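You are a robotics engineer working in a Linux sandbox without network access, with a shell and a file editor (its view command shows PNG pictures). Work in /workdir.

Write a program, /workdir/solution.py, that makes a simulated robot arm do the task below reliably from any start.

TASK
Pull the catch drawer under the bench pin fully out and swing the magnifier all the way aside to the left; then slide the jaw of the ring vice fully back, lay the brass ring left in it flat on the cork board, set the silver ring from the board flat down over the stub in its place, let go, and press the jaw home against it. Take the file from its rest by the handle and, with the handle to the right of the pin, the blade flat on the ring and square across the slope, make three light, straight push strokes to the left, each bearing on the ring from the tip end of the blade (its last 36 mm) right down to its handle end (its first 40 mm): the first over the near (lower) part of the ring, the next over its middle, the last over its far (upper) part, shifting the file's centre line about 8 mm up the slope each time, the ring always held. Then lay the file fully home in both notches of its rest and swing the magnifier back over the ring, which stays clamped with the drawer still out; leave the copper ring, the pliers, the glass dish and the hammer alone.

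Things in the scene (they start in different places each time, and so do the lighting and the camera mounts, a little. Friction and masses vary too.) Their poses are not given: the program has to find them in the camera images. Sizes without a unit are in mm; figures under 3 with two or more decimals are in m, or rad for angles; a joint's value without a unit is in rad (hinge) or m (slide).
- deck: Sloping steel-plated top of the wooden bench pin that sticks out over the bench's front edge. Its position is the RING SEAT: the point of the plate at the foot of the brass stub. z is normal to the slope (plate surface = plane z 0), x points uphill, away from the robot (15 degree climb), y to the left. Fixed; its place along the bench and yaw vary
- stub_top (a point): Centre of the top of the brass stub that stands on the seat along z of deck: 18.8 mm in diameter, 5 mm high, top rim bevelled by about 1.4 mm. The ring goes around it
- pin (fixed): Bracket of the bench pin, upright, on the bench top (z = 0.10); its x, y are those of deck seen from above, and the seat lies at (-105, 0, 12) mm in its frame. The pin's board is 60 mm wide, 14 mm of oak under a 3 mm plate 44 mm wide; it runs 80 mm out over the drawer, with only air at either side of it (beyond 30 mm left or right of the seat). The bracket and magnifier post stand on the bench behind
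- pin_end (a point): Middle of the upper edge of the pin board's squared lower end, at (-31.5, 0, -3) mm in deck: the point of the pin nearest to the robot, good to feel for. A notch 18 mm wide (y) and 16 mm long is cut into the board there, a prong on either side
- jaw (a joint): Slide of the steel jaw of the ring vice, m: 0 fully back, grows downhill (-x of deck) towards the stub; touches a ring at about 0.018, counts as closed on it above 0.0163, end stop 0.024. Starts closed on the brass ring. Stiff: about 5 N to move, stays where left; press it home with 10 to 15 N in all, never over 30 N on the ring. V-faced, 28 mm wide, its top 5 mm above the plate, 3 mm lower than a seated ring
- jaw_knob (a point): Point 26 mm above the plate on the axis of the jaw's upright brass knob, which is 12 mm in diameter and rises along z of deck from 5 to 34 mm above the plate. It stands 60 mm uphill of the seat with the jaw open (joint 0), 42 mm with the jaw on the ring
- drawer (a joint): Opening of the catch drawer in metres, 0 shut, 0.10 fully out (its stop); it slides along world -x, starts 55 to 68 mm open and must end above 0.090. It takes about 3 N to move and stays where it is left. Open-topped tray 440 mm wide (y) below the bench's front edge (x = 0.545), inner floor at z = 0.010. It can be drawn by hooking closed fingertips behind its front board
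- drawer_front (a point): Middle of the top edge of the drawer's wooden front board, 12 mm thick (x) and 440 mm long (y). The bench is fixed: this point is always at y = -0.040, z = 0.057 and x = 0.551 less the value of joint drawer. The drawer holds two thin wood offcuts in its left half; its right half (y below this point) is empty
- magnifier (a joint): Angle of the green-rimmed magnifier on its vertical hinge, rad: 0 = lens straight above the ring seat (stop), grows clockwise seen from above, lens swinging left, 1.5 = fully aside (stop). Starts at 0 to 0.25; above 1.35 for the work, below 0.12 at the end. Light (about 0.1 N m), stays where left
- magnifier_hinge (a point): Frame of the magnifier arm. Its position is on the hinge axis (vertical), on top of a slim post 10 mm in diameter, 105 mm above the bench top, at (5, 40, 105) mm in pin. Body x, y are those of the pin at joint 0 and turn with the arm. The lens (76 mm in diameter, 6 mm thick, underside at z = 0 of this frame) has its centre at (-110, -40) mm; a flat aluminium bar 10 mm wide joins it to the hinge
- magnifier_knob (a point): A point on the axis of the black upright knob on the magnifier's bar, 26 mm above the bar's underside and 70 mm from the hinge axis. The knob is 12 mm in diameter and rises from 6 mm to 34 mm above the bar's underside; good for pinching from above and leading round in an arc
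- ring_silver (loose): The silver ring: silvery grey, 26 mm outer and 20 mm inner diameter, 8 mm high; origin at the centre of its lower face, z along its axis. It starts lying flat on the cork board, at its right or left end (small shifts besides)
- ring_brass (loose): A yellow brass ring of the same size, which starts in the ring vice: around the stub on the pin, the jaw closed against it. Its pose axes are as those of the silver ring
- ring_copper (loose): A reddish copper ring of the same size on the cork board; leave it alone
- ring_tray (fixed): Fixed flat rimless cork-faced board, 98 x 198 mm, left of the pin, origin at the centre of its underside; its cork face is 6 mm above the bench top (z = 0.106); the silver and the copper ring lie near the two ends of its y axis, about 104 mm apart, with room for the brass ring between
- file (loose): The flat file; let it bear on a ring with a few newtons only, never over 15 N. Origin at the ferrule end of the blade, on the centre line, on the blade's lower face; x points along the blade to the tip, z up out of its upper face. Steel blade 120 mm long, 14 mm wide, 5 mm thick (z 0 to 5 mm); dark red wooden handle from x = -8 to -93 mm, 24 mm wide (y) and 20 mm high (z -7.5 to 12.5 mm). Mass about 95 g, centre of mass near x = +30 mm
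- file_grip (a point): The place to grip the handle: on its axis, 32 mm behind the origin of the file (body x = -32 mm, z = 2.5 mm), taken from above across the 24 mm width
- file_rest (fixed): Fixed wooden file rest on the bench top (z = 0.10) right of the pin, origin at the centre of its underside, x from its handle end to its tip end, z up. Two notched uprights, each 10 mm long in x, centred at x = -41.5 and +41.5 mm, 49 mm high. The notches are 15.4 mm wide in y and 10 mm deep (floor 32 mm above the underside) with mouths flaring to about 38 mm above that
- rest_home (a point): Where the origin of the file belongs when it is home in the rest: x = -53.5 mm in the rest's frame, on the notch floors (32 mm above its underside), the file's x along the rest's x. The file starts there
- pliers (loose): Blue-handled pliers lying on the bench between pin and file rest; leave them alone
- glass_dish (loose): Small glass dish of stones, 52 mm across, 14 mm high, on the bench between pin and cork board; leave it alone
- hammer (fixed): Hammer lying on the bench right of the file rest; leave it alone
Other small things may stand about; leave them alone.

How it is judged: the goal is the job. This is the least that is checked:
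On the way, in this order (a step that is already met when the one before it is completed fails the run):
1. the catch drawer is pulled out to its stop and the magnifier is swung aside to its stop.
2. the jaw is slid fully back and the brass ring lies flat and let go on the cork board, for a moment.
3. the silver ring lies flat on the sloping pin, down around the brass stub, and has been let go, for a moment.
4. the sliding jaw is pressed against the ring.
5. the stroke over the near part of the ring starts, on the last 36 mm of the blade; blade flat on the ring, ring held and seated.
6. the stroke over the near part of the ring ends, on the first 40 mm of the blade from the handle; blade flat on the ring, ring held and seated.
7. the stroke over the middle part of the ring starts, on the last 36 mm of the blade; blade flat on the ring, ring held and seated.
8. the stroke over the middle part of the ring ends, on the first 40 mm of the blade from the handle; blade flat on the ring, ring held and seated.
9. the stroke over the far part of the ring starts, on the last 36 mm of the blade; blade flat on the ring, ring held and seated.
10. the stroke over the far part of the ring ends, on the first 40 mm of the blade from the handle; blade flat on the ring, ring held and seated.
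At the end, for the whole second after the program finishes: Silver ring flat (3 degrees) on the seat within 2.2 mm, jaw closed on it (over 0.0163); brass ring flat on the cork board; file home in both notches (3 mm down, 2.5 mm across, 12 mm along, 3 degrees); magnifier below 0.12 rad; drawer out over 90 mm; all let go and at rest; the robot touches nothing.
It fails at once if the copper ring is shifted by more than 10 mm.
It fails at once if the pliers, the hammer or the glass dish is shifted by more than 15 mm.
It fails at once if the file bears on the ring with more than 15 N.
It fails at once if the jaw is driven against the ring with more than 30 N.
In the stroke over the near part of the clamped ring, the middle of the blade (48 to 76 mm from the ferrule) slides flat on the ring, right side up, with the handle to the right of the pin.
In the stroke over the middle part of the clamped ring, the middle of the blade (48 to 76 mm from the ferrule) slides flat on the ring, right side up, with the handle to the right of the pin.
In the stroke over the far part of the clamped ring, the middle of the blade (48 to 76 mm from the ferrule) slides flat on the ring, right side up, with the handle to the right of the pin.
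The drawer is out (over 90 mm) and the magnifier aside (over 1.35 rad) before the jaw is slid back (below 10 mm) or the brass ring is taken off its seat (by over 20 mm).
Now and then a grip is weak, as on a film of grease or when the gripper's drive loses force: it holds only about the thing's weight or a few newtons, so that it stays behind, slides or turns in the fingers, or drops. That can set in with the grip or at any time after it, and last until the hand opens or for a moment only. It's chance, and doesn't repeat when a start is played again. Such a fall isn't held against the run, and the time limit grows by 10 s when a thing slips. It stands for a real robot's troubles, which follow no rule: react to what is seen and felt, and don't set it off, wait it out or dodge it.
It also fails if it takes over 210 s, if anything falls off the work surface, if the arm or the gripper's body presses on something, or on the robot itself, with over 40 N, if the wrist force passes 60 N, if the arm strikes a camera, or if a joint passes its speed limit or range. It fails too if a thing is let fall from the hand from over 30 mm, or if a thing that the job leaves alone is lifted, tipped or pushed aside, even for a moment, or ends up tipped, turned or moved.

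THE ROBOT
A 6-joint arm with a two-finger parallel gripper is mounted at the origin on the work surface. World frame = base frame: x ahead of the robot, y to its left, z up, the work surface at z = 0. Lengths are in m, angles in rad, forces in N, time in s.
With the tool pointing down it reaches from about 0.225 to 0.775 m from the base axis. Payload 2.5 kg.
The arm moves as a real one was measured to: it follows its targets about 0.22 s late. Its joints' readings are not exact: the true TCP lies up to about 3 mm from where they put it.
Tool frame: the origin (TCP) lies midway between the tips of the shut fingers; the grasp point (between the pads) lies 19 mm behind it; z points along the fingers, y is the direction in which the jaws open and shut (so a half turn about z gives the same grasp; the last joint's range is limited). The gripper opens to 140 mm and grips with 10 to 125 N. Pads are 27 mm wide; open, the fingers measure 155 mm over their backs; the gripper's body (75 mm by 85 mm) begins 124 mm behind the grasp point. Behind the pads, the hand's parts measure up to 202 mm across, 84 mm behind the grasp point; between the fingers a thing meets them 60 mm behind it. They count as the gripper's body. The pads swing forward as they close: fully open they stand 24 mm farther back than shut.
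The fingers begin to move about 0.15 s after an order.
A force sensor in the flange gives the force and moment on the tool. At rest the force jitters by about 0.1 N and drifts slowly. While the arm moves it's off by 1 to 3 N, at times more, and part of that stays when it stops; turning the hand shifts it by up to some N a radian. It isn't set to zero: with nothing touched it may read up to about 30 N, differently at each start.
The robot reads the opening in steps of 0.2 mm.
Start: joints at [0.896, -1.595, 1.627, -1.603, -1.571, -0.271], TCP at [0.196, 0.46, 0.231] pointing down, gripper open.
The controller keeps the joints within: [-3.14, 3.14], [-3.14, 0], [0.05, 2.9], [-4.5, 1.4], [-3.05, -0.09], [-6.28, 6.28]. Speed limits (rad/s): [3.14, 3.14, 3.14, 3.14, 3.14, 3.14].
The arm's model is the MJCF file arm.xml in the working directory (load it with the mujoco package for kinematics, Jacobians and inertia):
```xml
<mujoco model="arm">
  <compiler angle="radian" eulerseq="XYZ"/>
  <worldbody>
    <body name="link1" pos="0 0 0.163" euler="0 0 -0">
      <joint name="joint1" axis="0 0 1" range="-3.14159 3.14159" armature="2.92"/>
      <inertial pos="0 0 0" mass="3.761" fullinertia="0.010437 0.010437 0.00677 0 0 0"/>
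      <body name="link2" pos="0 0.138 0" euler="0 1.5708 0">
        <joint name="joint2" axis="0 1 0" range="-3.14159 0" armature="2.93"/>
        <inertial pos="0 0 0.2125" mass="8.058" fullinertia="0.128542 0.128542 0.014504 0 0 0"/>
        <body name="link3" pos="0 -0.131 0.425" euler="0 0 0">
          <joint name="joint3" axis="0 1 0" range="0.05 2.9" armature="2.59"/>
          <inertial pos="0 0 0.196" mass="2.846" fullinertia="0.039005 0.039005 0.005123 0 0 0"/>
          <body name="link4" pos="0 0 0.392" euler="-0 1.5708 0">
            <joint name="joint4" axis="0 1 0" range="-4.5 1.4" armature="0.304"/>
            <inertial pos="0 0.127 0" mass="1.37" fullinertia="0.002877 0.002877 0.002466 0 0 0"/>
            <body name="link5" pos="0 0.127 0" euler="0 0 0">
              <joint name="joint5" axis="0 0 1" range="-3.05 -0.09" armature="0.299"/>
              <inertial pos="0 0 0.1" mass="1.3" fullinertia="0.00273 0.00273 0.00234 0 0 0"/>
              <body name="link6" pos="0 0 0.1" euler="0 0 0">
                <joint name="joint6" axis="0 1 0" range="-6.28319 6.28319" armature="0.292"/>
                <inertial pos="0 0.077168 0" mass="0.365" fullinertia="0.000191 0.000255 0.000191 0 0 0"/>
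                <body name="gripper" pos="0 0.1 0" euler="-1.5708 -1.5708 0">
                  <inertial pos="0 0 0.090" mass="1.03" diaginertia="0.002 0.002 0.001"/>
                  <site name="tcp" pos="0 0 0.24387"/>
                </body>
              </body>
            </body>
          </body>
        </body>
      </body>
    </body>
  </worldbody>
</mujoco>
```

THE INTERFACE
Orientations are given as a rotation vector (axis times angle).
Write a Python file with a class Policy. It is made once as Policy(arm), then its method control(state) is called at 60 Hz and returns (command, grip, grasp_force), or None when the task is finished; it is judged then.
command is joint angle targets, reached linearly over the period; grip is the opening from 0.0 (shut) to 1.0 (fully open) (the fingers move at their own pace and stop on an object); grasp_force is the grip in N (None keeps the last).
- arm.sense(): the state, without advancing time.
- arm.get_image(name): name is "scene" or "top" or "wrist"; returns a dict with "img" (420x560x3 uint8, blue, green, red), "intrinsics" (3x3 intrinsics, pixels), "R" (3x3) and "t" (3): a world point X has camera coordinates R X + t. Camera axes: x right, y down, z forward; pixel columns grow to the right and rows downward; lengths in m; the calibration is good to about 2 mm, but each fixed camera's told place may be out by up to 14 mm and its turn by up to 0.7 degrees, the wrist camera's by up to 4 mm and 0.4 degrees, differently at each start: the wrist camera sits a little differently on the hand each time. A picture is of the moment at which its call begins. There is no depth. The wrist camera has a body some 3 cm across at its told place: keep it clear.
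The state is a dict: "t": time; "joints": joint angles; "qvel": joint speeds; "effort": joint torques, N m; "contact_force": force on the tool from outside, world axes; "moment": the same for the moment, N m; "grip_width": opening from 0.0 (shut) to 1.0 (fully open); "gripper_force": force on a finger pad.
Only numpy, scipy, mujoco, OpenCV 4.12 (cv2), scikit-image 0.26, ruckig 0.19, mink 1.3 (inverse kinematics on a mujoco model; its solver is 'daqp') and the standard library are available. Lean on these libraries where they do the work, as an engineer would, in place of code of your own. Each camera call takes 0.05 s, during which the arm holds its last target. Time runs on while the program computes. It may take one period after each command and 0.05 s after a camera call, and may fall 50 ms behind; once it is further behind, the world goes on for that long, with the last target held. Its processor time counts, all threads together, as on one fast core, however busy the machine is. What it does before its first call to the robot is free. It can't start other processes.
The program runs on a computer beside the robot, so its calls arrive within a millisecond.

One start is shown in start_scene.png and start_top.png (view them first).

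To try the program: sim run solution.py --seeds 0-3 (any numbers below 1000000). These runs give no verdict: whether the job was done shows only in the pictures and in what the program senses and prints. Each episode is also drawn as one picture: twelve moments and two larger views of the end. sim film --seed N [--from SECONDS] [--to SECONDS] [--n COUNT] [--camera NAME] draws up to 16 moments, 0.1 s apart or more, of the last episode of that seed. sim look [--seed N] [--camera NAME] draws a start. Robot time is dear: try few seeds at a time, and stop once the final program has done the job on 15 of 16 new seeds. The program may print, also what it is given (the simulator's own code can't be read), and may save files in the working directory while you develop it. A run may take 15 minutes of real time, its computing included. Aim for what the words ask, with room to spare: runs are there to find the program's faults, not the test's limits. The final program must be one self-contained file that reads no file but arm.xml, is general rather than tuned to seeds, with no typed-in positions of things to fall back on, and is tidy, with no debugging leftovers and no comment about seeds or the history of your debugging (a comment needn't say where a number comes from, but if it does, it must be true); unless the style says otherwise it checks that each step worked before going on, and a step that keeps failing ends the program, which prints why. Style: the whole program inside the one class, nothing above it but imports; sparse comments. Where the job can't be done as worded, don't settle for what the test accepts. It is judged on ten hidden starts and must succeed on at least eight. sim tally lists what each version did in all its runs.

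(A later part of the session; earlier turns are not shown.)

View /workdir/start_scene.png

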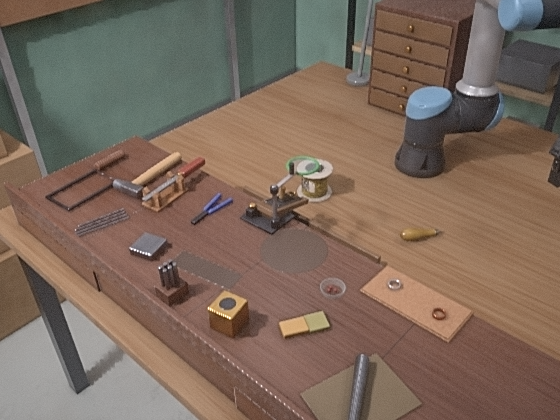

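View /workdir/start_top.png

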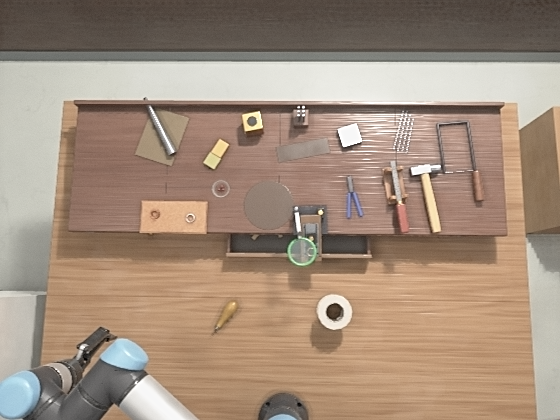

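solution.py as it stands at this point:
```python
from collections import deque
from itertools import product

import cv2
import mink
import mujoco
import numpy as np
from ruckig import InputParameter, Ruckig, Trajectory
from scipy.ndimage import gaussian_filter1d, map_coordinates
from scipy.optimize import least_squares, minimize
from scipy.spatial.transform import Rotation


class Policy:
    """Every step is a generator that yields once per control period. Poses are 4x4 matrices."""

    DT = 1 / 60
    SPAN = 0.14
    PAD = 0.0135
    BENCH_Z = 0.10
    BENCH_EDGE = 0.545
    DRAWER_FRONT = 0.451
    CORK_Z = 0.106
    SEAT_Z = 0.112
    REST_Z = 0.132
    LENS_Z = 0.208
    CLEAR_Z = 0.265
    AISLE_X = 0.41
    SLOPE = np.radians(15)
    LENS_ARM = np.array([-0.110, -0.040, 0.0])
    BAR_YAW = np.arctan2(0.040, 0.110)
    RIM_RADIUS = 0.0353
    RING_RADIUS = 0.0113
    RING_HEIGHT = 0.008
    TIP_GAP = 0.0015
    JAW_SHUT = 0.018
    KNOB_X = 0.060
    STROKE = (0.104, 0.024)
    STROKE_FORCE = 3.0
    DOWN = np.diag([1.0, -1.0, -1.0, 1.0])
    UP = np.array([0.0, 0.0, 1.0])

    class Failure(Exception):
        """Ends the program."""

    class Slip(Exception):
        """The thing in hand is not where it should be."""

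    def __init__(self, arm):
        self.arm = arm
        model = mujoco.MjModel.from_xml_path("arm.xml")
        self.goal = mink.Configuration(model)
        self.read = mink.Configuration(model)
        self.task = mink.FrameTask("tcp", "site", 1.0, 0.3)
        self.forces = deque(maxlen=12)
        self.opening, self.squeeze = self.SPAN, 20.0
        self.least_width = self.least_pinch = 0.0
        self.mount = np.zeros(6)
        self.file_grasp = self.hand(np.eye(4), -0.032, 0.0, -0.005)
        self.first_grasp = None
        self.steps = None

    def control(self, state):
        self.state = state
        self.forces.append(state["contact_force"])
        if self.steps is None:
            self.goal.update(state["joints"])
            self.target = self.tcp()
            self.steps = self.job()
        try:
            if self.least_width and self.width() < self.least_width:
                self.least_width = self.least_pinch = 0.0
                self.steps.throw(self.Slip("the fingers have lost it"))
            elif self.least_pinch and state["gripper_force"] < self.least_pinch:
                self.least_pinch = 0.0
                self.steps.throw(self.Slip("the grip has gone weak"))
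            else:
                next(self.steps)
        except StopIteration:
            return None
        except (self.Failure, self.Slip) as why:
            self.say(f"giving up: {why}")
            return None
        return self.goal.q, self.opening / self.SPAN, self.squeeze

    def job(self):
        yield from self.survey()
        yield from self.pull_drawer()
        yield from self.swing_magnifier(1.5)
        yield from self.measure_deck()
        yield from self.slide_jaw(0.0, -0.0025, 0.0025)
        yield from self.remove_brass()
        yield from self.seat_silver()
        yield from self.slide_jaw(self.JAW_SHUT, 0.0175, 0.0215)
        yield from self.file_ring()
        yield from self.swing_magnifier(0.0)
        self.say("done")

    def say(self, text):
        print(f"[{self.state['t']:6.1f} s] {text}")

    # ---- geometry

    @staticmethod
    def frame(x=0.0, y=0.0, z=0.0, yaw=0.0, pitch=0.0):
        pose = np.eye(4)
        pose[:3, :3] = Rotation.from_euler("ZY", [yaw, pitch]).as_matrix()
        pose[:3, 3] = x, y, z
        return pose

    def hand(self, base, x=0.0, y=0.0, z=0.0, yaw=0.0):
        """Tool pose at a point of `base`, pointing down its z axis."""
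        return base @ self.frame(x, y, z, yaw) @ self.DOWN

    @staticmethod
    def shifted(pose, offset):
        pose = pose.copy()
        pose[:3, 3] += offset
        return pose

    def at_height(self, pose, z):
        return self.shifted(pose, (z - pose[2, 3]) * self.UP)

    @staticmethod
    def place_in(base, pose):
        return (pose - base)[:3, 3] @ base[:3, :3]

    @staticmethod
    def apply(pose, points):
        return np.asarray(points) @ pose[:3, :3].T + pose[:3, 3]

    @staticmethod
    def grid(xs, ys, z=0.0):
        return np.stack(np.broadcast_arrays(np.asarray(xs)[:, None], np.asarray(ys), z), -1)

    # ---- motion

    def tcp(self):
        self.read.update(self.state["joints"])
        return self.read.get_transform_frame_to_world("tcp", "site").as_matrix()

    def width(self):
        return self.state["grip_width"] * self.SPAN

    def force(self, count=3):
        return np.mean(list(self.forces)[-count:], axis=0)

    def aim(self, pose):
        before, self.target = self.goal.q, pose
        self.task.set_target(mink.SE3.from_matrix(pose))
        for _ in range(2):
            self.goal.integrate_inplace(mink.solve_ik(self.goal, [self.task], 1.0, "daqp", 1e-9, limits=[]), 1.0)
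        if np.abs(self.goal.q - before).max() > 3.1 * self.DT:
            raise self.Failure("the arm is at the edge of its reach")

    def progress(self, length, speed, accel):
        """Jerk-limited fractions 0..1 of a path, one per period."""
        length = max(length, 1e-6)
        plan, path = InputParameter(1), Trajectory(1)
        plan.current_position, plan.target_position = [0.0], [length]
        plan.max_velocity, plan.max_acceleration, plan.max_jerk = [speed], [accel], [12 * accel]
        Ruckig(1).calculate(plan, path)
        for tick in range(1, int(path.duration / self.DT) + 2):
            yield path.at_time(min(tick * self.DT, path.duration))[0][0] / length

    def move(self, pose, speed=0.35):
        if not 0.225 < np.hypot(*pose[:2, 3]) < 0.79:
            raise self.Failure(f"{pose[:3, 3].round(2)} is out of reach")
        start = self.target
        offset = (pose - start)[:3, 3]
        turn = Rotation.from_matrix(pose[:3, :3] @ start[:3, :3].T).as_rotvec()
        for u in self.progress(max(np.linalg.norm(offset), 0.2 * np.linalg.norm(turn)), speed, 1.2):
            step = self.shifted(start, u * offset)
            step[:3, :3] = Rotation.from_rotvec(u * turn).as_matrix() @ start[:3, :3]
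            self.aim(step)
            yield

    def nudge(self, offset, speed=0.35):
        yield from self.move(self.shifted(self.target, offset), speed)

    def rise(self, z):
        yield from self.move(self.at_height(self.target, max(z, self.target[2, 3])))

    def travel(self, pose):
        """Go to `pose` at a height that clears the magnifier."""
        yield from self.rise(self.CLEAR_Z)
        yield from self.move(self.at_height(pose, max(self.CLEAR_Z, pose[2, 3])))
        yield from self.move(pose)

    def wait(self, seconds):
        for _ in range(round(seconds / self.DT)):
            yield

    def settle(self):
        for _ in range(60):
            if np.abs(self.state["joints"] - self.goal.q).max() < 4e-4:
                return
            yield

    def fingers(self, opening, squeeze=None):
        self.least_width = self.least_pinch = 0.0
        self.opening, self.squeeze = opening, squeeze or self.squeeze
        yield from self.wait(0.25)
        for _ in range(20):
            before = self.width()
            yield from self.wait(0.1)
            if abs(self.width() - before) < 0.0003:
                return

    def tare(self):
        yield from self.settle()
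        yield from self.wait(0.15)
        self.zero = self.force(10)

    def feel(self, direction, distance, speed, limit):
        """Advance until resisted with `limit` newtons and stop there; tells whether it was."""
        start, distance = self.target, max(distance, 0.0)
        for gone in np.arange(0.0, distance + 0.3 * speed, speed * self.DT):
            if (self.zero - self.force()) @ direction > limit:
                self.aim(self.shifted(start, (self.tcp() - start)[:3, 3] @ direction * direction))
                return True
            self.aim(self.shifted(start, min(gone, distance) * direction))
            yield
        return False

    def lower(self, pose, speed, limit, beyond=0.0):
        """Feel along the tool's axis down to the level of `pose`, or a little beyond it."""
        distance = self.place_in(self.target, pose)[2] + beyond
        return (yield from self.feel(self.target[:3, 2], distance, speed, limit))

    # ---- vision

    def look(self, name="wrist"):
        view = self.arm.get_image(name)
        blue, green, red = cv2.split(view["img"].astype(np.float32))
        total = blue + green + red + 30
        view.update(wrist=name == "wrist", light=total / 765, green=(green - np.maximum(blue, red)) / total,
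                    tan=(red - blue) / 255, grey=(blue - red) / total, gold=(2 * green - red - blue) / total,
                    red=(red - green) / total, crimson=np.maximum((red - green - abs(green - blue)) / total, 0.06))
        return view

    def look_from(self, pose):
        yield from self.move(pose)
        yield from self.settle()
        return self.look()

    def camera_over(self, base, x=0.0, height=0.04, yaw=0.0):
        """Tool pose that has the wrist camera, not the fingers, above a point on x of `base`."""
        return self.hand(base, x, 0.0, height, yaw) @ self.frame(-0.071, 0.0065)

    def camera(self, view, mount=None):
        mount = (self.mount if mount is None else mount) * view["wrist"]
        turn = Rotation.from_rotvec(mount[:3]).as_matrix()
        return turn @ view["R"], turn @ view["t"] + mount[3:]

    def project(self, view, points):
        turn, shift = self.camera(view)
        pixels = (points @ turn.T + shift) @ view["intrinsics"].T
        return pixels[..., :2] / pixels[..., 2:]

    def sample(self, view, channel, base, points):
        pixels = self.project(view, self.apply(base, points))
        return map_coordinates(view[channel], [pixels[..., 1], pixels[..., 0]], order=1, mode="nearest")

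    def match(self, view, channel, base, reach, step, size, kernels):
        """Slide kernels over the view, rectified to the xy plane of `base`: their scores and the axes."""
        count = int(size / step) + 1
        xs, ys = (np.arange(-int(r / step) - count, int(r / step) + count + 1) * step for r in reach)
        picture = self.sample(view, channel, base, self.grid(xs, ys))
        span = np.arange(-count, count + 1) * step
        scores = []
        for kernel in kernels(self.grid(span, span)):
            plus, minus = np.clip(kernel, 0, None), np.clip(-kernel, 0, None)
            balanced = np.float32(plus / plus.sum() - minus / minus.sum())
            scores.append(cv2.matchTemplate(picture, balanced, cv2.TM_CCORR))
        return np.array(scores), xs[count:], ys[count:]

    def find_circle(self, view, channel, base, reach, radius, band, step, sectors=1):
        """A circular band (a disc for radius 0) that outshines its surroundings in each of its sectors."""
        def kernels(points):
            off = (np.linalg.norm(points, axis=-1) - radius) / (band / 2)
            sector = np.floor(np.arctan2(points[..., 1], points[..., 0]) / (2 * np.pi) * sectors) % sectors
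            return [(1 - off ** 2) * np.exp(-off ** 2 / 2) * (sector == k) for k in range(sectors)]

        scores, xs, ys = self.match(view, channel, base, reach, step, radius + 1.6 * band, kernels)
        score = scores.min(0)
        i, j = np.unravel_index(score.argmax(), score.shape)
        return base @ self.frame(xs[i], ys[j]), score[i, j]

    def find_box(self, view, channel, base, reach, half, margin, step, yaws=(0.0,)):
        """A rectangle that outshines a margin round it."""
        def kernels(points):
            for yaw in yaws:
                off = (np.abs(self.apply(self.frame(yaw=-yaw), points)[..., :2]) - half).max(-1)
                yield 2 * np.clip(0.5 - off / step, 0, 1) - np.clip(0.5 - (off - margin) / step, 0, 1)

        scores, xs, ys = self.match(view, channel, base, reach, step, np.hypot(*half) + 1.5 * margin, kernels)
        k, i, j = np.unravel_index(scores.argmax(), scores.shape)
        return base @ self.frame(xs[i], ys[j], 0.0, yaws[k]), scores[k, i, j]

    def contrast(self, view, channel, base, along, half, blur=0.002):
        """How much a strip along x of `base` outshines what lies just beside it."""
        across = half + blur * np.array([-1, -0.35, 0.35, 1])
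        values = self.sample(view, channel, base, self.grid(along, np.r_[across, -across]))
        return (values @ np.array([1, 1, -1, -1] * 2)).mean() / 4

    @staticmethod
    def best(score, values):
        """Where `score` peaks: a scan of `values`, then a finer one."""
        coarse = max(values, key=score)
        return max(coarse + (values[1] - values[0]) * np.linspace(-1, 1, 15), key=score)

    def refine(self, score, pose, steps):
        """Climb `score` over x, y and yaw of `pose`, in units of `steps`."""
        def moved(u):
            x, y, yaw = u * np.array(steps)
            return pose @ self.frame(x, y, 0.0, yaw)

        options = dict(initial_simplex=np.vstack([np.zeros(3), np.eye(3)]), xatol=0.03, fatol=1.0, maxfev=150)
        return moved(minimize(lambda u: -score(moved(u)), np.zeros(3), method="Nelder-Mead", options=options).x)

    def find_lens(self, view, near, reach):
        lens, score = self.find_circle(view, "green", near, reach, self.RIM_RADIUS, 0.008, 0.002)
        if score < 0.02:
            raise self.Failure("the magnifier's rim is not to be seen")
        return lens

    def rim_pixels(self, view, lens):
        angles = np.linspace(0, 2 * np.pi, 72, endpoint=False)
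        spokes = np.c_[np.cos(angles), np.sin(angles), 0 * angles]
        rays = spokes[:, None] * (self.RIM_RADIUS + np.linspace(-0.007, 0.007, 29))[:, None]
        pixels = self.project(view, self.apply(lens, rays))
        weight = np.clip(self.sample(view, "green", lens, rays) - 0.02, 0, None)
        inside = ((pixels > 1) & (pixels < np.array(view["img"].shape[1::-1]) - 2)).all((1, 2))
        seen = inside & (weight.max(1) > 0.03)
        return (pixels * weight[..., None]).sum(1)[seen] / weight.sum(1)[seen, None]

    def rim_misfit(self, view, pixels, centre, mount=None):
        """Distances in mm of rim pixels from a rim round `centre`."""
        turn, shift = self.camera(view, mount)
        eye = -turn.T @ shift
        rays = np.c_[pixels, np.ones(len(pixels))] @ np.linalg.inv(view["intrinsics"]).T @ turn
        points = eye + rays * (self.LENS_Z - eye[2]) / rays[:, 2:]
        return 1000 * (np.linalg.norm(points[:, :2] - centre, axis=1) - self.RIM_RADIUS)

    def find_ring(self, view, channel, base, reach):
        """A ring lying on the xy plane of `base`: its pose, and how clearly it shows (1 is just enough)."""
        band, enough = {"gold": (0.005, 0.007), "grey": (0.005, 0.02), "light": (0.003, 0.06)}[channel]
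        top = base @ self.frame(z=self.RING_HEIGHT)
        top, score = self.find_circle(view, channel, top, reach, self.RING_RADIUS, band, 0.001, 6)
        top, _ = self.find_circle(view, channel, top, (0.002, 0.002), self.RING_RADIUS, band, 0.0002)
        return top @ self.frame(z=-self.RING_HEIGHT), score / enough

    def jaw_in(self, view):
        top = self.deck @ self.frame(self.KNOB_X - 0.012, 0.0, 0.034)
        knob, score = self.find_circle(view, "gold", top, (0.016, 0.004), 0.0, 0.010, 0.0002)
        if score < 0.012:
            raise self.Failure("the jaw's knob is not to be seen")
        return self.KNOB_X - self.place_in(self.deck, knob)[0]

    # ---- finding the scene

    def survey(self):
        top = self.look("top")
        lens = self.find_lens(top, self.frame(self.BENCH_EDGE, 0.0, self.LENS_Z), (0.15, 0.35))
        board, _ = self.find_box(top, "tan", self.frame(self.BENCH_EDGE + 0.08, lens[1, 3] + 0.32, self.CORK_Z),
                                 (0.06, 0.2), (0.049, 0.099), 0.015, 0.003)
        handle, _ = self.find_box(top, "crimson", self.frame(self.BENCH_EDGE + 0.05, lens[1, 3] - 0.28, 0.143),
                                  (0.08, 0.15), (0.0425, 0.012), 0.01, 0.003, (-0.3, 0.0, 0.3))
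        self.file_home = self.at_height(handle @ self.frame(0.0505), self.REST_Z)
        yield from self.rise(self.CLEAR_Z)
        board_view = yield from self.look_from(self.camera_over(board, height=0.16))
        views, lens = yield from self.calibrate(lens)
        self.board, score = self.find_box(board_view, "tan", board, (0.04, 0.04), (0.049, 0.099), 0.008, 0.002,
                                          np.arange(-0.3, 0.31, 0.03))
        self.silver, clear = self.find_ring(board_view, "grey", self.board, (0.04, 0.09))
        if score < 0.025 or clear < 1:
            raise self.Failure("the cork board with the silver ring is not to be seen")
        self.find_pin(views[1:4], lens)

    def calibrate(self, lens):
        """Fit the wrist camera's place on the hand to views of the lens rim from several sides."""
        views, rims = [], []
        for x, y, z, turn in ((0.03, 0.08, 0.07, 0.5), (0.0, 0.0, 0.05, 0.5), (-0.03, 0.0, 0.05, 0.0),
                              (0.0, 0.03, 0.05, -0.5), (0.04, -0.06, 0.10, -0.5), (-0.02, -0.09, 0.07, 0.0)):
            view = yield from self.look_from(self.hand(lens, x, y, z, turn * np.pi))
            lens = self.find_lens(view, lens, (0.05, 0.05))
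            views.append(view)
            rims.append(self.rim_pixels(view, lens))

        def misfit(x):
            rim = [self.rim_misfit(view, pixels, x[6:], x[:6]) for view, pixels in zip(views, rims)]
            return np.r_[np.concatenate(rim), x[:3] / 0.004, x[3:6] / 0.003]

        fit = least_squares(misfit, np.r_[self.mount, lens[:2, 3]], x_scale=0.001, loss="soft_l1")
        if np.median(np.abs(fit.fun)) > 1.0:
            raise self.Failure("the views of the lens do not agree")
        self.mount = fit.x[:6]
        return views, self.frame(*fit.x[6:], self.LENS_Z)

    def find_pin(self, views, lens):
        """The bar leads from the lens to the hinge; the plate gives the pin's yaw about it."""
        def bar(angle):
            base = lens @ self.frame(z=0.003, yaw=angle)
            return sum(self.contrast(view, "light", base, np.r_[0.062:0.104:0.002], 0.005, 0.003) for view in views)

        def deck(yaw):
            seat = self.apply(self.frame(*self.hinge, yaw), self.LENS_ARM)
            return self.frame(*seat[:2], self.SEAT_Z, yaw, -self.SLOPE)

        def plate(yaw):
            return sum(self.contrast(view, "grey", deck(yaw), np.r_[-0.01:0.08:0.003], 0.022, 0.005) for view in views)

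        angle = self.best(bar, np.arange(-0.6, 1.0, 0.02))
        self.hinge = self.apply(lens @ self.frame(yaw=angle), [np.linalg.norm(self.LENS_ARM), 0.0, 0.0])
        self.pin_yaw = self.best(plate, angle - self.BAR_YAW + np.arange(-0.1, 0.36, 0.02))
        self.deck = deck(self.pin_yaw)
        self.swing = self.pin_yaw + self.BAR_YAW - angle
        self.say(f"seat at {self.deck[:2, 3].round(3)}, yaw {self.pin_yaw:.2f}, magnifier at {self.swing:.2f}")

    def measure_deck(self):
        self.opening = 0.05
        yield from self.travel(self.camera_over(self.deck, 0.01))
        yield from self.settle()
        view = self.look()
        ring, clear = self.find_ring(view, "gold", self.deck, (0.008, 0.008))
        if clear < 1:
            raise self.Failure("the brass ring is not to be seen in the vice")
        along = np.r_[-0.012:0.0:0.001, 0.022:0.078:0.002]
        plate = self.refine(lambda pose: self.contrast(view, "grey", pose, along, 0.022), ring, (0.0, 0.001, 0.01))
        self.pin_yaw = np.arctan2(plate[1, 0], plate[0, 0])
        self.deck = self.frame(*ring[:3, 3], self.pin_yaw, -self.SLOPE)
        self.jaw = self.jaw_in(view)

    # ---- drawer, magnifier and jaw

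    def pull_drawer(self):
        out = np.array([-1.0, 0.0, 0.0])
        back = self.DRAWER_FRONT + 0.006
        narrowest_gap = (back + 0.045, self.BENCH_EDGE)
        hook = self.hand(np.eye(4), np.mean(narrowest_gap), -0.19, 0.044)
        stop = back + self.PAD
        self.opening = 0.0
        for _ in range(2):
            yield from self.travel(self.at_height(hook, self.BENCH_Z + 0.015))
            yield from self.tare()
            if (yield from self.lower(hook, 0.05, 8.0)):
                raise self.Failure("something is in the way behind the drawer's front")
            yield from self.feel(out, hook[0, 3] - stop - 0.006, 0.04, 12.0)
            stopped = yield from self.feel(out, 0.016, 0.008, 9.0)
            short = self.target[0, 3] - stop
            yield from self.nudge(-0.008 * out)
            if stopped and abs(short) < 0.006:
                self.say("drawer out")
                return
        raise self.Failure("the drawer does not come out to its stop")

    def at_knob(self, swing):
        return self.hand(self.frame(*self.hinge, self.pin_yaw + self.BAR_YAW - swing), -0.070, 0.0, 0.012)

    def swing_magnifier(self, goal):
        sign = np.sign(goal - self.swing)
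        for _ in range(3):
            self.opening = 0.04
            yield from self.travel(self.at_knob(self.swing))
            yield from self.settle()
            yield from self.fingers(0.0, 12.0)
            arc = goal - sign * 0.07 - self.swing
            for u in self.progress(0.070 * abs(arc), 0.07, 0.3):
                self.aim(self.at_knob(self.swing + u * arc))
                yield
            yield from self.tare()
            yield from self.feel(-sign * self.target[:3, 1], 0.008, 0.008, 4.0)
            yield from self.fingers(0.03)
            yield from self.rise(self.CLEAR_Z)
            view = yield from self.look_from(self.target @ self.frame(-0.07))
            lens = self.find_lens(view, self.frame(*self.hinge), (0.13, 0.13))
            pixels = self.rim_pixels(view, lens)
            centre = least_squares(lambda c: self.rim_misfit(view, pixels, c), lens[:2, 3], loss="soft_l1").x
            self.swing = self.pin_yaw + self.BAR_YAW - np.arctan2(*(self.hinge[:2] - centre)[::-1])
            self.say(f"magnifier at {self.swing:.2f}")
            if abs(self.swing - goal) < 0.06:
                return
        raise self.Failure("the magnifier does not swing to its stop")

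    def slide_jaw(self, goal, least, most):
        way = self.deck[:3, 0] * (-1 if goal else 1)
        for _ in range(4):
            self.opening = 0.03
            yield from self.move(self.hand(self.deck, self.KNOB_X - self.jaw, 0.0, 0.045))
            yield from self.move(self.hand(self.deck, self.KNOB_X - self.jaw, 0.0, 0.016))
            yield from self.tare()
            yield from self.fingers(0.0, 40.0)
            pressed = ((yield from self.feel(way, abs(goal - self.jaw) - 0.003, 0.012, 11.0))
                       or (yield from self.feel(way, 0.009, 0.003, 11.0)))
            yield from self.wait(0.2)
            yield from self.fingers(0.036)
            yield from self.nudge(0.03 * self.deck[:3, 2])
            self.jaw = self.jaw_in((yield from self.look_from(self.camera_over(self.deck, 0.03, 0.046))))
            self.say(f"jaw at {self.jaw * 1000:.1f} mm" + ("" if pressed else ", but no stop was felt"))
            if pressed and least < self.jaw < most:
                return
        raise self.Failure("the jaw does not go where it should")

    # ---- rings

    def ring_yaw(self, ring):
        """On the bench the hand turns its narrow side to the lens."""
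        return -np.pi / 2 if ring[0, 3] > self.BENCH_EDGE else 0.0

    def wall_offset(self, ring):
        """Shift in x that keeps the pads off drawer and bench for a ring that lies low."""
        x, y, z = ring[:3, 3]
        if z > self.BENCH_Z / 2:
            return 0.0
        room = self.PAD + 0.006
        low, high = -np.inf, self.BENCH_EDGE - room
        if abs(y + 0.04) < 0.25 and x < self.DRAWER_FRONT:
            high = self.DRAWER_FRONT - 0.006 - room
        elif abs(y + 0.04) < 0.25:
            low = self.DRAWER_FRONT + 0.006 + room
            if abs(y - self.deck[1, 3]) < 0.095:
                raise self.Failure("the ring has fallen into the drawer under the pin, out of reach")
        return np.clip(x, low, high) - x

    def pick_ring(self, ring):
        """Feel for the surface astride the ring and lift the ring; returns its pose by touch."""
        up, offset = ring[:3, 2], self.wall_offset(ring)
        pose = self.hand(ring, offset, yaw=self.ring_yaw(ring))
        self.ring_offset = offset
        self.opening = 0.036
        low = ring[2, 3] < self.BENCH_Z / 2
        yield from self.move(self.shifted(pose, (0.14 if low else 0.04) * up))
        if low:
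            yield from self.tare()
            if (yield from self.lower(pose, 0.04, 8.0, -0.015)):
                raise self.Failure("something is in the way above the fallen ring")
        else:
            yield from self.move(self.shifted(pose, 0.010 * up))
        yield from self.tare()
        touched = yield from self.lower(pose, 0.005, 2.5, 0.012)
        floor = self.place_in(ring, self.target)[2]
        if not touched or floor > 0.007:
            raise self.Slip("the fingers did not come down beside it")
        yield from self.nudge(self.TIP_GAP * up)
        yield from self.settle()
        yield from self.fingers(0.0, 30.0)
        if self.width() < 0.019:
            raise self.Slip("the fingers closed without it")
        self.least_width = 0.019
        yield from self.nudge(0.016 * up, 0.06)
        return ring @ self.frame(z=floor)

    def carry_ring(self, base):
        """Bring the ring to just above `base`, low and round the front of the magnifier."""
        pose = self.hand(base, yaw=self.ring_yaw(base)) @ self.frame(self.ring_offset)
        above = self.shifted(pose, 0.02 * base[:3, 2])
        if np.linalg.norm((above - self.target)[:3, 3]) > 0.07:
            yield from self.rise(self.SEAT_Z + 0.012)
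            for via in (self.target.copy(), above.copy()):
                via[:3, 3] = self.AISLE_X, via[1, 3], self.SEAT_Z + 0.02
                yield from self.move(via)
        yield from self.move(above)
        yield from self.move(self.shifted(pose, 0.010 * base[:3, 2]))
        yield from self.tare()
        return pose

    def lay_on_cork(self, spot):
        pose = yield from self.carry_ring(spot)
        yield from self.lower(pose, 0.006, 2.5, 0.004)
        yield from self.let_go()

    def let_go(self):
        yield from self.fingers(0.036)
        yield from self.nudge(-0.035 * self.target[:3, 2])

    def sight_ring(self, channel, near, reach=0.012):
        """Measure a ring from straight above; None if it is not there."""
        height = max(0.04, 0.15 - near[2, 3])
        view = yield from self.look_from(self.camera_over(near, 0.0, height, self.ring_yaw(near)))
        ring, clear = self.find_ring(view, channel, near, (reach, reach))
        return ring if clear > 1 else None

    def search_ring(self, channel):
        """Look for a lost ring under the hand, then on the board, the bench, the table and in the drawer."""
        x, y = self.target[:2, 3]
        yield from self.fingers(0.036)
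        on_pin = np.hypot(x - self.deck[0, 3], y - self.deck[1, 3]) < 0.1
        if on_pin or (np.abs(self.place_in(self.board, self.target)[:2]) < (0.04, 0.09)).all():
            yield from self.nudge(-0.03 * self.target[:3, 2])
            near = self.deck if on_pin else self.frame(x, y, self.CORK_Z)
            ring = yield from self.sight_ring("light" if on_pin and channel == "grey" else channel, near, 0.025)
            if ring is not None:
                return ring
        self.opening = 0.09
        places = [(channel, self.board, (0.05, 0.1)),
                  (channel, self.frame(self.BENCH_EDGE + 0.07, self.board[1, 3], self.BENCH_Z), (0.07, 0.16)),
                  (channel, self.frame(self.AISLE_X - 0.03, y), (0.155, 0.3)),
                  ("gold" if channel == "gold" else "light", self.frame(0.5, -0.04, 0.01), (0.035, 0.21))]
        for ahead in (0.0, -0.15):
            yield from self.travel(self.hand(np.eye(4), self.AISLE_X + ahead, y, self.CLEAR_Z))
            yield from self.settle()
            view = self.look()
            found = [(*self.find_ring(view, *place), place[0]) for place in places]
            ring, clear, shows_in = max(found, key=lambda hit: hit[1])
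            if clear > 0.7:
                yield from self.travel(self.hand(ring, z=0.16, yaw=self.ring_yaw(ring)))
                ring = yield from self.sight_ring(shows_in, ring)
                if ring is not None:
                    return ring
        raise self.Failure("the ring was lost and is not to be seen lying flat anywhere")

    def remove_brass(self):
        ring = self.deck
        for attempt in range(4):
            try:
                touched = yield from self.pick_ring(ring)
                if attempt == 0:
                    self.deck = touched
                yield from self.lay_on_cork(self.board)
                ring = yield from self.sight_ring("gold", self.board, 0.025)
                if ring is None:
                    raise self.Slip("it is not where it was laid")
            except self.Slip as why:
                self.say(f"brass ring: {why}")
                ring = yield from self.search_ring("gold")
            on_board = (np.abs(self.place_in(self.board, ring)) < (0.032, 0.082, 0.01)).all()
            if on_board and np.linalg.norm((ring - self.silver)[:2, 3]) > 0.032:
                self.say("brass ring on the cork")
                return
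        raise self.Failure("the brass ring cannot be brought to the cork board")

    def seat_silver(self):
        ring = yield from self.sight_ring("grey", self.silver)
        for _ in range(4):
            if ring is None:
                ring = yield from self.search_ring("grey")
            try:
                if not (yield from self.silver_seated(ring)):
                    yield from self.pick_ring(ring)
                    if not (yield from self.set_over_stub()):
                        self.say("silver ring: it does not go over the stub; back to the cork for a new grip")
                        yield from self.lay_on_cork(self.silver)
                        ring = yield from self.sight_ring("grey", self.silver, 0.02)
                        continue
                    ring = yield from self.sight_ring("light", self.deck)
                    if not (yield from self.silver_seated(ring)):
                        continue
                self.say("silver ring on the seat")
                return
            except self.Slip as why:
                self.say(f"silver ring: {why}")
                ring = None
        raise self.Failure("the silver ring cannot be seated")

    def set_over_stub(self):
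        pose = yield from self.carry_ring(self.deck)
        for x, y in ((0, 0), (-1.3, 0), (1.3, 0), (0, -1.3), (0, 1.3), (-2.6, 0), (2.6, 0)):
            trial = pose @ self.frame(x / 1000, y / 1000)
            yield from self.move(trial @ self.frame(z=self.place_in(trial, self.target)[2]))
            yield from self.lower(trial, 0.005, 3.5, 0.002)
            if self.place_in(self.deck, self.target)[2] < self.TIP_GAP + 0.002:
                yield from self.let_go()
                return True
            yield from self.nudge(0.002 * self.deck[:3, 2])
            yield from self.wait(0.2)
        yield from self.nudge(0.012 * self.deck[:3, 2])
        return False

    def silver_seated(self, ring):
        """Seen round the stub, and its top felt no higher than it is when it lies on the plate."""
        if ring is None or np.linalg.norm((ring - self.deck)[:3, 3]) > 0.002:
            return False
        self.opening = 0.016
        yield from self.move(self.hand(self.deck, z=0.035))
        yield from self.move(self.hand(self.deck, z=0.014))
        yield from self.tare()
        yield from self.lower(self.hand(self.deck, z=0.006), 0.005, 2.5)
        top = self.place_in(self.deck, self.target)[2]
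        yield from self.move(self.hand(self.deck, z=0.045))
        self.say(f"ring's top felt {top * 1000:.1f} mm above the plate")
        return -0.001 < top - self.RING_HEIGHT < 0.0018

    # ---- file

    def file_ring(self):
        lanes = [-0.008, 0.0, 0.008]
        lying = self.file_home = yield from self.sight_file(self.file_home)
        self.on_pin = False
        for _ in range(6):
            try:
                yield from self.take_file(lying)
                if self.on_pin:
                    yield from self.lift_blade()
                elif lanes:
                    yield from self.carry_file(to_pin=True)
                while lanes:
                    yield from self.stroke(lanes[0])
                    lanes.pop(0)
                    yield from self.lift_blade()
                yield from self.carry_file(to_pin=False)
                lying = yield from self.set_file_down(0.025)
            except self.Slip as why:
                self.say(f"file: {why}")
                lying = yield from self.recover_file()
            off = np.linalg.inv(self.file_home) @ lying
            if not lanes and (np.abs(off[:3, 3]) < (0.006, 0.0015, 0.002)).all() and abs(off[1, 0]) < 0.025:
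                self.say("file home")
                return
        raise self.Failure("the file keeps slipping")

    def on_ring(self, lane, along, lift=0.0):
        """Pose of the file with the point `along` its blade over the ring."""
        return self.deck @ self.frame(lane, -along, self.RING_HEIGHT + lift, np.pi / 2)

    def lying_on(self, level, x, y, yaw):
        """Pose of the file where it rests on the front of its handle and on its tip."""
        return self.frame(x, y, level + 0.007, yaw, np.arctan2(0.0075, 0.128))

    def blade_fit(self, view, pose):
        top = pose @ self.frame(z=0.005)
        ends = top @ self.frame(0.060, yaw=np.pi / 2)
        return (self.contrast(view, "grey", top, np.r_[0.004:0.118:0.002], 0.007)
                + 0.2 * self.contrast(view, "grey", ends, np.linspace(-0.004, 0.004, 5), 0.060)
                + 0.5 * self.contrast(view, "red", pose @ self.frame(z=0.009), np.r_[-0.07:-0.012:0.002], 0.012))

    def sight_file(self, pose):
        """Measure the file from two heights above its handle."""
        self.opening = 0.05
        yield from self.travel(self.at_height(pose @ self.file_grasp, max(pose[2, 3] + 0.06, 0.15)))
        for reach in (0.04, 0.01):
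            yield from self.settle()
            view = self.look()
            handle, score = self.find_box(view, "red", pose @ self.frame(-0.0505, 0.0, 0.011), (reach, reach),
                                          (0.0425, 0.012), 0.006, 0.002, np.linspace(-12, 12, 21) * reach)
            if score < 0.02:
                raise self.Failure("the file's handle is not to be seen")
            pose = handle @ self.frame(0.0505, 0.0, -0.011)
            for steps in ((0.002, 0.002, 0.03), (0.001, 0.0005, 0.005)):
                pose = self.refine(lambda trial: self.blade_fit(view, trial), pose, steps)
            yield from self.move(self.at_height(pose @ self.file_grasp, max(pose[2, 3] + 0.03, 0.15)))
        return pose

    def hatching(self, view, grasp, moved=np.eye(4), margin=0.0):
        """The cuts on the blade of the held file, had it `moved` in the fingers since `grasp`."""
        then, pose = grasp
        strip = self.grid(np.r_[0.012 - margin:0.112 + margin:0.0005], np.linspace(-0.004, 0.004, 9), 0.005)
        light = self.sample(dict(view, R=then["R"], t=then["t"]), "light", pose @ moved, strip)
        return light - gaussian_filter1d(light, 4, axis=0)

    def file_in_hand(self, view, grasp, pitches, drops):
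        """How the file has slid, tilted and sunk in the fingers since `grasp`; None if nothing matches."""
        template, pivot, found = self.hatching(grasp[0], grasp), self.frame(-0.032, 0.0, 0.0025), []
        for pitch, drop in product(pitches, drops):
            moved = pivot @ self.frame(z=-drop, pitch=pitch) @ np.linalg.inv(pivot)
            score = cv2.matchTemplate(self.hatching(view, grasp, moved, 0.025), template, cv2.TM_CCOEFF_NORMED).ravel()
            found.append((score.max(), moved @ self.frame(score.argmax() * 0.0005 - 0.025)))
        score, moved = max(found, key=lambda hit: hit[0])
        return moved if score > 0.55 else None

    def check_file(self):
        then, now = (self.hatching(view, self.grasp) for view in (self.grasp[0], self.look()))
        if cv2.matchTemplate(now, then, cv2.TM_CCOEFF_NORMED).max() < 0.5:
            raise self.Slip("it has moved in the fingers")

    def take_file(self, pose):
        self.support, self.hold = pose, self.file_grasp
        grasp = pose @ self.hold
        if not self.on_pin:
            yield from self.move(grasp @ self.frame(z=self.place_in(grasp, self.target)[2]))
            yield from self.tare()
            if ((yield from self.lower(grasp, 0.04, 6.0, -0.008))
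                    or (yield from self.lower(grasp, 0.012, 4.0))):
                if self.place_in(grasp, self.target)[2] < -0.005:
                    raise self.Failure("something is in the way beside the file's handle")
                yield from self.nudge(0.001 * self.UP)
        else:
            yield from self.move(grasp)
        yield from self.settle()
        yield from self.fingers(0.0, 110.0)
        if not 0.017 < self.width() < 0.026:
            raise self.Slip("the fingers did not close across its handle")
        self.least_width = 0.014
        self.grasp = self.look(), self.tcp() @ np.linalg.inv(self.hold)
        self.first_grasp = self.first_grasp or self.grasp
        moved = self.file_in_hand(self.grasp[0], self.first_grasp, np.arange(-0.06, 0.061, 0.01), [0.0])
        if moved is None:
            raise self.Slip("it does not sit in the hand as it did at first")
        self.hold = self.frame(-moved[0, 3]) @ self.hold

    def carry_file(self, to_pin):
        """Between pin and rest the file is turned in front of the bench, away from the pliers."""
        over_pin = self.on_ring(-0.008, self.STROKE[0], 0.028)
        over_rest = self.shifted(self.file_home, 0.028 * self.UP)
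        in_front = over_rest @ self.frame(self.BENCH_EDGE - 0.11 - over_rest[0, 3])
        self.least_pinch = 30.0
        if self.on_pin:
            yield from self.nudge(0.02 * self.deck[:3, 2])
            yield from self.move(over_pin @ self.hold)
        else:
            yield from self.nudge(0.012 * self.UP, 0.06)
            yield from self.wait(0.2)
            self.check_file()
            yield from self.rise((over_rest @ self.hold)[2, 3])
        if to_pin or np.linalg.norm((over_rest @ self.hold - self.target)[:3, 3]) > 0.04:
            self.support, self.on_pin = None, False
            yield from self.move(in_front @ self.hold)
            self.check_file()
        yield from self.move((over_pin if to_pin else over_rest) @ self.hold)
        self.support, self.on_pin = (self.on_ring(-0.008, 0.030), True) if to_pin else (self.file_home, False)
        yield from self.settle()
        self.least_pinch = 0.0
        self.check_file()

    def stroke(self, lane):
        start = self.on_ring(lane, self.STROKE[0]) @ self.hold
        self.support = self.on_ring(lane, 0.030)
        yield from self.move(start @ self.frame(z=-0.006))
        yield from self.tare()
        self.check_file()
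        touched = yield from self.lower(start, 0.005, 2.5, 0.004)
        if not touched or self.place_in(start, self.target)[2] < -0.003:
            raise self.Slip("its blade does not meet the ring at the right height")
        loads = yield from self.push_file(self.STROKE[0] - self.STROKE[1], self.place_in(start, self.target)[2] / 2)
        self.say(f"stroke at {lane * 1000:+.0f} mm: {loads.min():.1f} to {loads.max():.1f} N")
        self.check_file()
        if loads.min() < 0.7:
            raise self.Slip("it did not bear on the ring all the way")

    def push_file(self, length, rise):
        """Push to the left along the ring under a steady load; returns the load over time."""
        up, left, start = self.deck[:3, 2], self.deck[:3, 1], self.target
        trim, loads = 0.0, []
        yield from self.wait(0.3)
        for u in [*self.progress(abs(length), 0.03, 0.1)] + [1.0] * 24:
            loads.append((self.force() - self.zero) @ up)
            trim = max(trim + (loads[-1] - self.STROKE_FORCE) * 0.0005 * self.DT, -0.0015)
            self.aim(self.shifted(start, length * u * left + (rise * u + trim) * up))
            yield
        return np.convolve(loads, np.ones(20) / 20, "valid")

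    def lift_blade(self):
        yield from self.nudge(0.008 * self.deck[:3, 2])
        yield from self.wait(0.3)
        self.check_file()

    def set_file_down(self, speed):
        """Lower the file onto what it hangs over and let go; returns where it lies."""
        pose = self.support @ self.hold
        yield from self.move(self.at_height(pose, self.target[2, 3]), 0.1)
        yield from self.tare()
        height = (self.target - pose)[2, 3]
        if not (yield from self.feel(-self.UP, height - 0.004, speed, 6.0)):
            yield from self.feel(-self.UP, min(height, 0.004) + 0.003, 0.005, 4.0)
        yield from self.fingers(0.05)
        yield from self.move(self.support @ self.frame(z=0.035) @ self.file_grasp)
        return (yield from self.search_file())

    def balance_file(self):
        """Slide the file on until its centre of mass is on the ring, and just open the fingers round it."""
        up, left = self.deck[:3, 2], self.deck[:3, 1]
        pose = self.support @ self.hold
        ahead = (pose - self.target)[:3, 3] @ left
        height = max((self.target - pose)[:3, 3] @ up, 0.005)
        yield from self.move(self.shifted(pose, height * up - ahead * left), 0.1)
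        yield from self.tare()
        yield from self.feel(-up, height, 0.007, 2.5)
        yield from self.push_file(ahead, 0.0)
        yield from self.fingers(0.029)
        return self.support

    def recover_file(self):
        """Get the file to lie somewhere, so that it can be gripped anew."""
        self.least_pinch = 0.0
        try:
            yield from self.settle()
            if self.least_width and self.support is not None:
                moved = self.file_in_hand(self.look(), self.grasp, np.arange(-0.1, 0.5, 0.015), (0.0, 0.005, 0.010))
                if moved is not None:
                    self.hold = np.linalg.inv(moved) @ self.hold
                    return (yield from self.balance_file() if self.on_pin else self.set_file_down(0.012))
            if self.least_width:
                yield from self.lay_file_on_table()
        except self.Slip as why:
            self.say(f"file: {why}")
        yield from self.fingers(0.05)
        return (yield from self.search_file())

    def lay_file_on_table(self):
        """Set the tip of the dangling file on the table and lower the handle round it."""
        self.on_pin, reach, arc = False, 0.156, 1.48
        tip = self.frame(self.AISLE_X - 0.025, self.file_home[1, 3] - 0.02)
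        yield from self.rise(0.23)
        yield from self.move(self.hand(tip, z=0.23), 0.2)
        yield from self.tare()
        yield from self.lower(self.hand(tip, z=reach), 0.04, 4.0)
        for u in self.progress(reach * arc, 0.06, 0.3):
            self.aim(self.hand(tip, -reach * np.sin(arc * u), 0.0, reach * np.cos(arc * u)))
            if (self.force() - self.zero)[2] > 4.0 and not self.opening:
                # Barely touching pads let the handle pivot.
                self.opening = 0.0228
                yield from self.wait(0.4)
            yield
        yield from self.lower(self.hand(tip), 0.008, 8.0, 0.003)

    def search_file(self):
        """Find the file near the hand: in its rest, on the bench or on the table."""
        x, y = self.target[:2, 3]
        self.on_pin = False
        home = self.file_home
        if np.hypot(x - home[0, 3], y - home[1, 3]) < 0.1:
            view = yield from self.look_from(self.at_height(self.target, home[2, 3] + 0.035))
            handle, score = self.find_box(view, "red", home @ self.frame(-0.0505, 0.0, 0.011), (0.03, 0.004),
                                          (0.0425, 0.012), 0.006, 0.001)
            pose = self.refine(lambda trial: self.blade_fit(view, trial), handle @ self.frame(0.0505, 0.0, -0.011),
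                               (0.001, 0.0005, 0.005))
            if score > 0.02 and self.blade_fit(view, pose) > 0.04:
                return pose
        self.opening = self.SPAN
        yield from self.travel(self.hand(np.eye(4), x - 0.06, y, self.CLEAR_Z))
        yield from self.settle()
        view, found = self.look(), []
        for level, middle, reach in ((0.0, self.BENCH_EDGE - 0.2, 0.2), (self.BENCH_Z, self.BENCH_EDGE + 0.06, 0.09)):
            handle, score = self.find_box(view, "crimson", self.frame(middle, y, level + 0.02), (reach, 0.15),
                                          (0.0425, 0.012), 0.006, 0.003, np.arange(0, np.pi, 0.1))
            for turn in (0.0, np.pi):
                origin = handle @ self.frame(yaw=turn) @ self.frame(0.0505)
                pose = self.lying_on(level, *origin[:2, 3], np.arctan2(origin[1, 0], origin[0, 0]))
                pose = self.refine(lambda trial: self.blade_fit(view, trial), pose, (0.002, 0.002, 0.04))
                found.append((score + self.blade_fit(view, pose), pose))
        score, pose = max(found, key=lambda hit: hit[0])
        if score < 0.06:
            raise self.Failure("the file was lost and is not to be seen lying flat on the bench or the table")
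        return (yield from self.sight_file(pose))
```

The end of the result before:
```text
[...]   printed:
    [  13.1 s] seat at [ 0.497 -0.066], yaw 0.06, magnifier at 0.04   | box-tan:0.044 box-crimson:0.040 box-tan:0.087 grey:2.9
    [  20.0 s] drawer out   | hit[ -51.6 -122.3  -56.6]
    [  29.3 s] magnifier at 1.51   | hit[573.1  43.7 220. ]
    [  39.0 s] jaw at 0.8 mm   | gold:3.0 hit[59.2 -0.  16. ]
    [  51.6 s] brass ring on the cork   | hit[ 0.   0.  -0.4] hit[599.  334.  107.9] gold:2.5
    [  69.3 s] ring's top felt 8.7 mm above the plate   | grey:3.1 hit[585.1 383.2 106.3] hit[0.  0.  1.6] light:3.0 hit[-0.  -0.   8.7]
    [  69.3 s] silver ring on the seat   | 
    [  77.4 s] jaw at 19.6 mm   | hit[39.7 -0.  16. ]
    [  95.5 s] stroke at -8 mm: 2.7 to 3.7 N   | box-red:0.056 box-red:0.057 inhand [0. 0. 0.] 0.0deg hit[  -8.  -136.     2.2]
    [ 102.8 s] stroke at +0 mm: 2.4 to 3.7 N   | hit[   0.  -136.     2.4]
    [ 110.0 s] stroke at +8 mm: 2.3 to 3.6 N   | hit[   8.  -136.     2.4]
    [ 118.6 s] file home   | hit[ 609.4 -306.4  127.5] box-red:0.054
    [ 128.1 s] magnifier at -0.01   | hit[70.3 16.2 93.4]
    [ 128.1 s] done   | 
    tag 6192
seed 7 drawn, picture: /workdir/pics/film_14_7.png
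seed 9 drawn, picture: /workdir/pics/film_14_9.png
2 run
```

```bash
cd /workdir; sed -i 's/self.progress(max(np.linalg.norm(offset), 0.2 \* np.linalg.norm(turn)), speed, 1.2)/self.progress(np.linalg.norm([*offset, *(0.18 * turn)]), speed, 1.2)/' solution.py
cat > dev/inj.py <<'E'
class Inj(Verbose):
    faults=[]; part='file'
    def __init__(s,arm):
        super().__init__(arm); s.calls={}; s.act=None
        for n in {f[0] for f in s.faults}:
            def wrap(n=n,orig=getattr(s,n)):
                def g(*a,**k):
                    s.calls[n]=s.calls.get(n,0)+1
                    for f in s.faults:
                        if f[:2]==(n,s.calls[n]): s.act=(s.state['t']+f[2],s.state['t']+f[2]+f[3],f[4]); s.notes.append('INJ%s@%.1f'%(f,s.act[0]))
                    return orig(*a,**k)
                return g
            setattr(s,n,wrap())
    def control(s,st):
        r=super().control(st)
        if r and s.act and st['t']>s.act[0]:
            if st['t']>s.act[1] or s.opening>0.025: s.act=None
            else: r=(r[0],s.act[2]/0.14,r[2])
        return r
    def job(s):
        yield from s.survey(); yield from s.pull_drawer(); yield from s.swing_magnifier(1.5); yield from s.measure_deck()
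        if s.part=='file': yield from s.file_ring()
        else:
            yield from s.slide_jaw(0,-0.0025,0.0025); yield from s.remove_brass(); yield from s.seat_silver()
E
cat > dev/ri.sh <<'E'
# name seed part faults
( cat solution.py dev/wrap.py dev/inj.py; printf "class Policy(Inj):\n    name='$1'; part='$3'; faults=$4\n" ) > dev/_$1.py
sim run dev/_$1.py --seeds $2
E
sh dev/ri.sh a 10 file "[('push_file',1,1.0,99,0.0237),('lift_blade',2,0.8,99,0.0237),('carry_file',2,1.6,99,0.0237)]"
sh dev/ri.sh b 11 ring "[('carry_ring',1,0.9,0.2,0.028),('carry_ring',3,2.55,0.2,0.028)]"
```

```text
seed 10: ran (127.48 s, 0.33 s of it while the program computed)
  peaks (forces smoothed over 0.04 s; joint_speed as a share of its limit): {'wrist_N': 29.48, 'joint_speed': 0.64}
  printed:
    [  13.2 s] seat at [ 0.498 -0.061], yaw -0.07, magnifier at 0.10   | box-tan:0.106 box-crimson:0.037 box-tan:0.103 grey:3.1
    [  20.2 s] drawer out   | hit[ -36.8 -131.   -60.5]
    [  29.4 s] magnifier at 1.51   | hit[586.7  38.4 220. ]
    [  49.8 s] stroke at -8 mm: 0.7 to 3.0 N   | gold:3.4 box-red:0.061 box-red:0.066 inhand [0. 0. 0.] 0.0deg hit[  -8. -136.    2.] INJ('push_file', 1, 1.0, 99, 0.0237)@47.0 WEAK@47.2
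    [  50.4 s] file: it has moved in the fingers   | 
    [  59.8 s] file: its blade does not meet the ring at the right height   | inhand [-0.5  0.  -5. ] 2.9deg inhand [0. 0. 0.] -2.9deg INJ('lift_blade', 2, 0.8, 99, 0.0237)@56.3 WEAK@56.5
    [  71.0 s] file: its blade does not meet the ring at the right height   | inhand [0. 0. 0.] 0.3deg inhand [-1.  0.  0.] 0.6deg WEAK@69.8
    [  85.5 s] stroke at +0 mm: 2.7 to 3.8 N   | inhand [ 0.  0. -5.] -4.9deg inhand [0. 0. 0.] -0.6deg hit[  -0.  -136.     2.9]
    [  92.8 s] stroke at +8 mm: 2.6 to 3.8 N   | hit[   8.  -136.     2.8]
    [  95.2 s] file: the grip has gone weak   | INJ('carry_file', 2, 1.6, 99, 0.0237)@95.0
    [ 126.1 s] file home   | WEAK@95.2 hit[ 229.6 -315.     0.3] box-crimson:0.055 box-crimson:0.000 box-red:0.064 box-red:0.062 inhand [1. 0. 0.] 0.0deg hit[ 605.8 -298.9  128. ] box-red:0.063
    tag 4081
seed 10 drawn, picture: /workdir/pics/film_15_10.png
1 run
seed 11: ran (110.49 s, 0.07 s of it while the program computed)
  peaks (forces smoothed over 0.04 s; joint_speed as a share of its limit): {'wrist_N': 19.2, 'joint_speed': 0.68}
  printed:
    [  13.0 s] seat at [ 0.493 -0.03 ], yaw -0.09, magnifier at 0.24   | box-tan:0.084 box-crimson:0.054 box-tan:0.066 grey:3.3
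    [  20.2 s] drawer out   | hit[ 469.1 -190.    44. ]
    [  29.4 s] magnifier at 1.51   | hit[584.6  67.4 220. ]
    [  39.2 s] jaw at 1.2 mm   | gold:2.6 hit[59.  0. 16.]
    [  45.6 s] brass ring: the fingers have lost it   | hit[-0.  -0.  -0.2] INJ('carry_ring', 1, 0.9, 0.2, 0.028)@45.2 WEAK@45.4
    [  68.5 s] brass ring on the cork   | gold:0.3 gold:0.4 gold:1.8 gold:0.2 gold:2.7 hit[-97.4  33.6 -89.7] hit[590.1 334.9 108. ] gold:3.2
    [  77.8 s] silver ring: the fingers have lost it   | grey:3.9 hit[590.8 284.5 106.2] INJ('carry_ring', 3, 2.55, 0.2, 0.028)@77.3 WEAK@77.5
    [  83.8 s] ring's top felt 6.0 mm above the plate   | light:1.2
    [  88.2 s] silver ring: the fingers closed without it   | hit[-1.4 -0.2  0. ]
    [  94.3 s] ring's top felt 6.0 mm above the plate   | light:1.2
    [  98.7 s] silver ring: the fingers closed without it   | hit[-1.4 -0.4  0. ]
    [ 104.8 s] ring's top felt 6.0 mm above the plate   | light:1.2
    [ 109.2 s] silver ring: the fingers closed without it   | hit[-1.4 -0.4  0. ]
    [ 109.2 s] giving up: the silver ring cannot be seated   | 
    tag 9347
seed 11 drawn, picture: /workdir/pics/film_16_11.png
1 run
```

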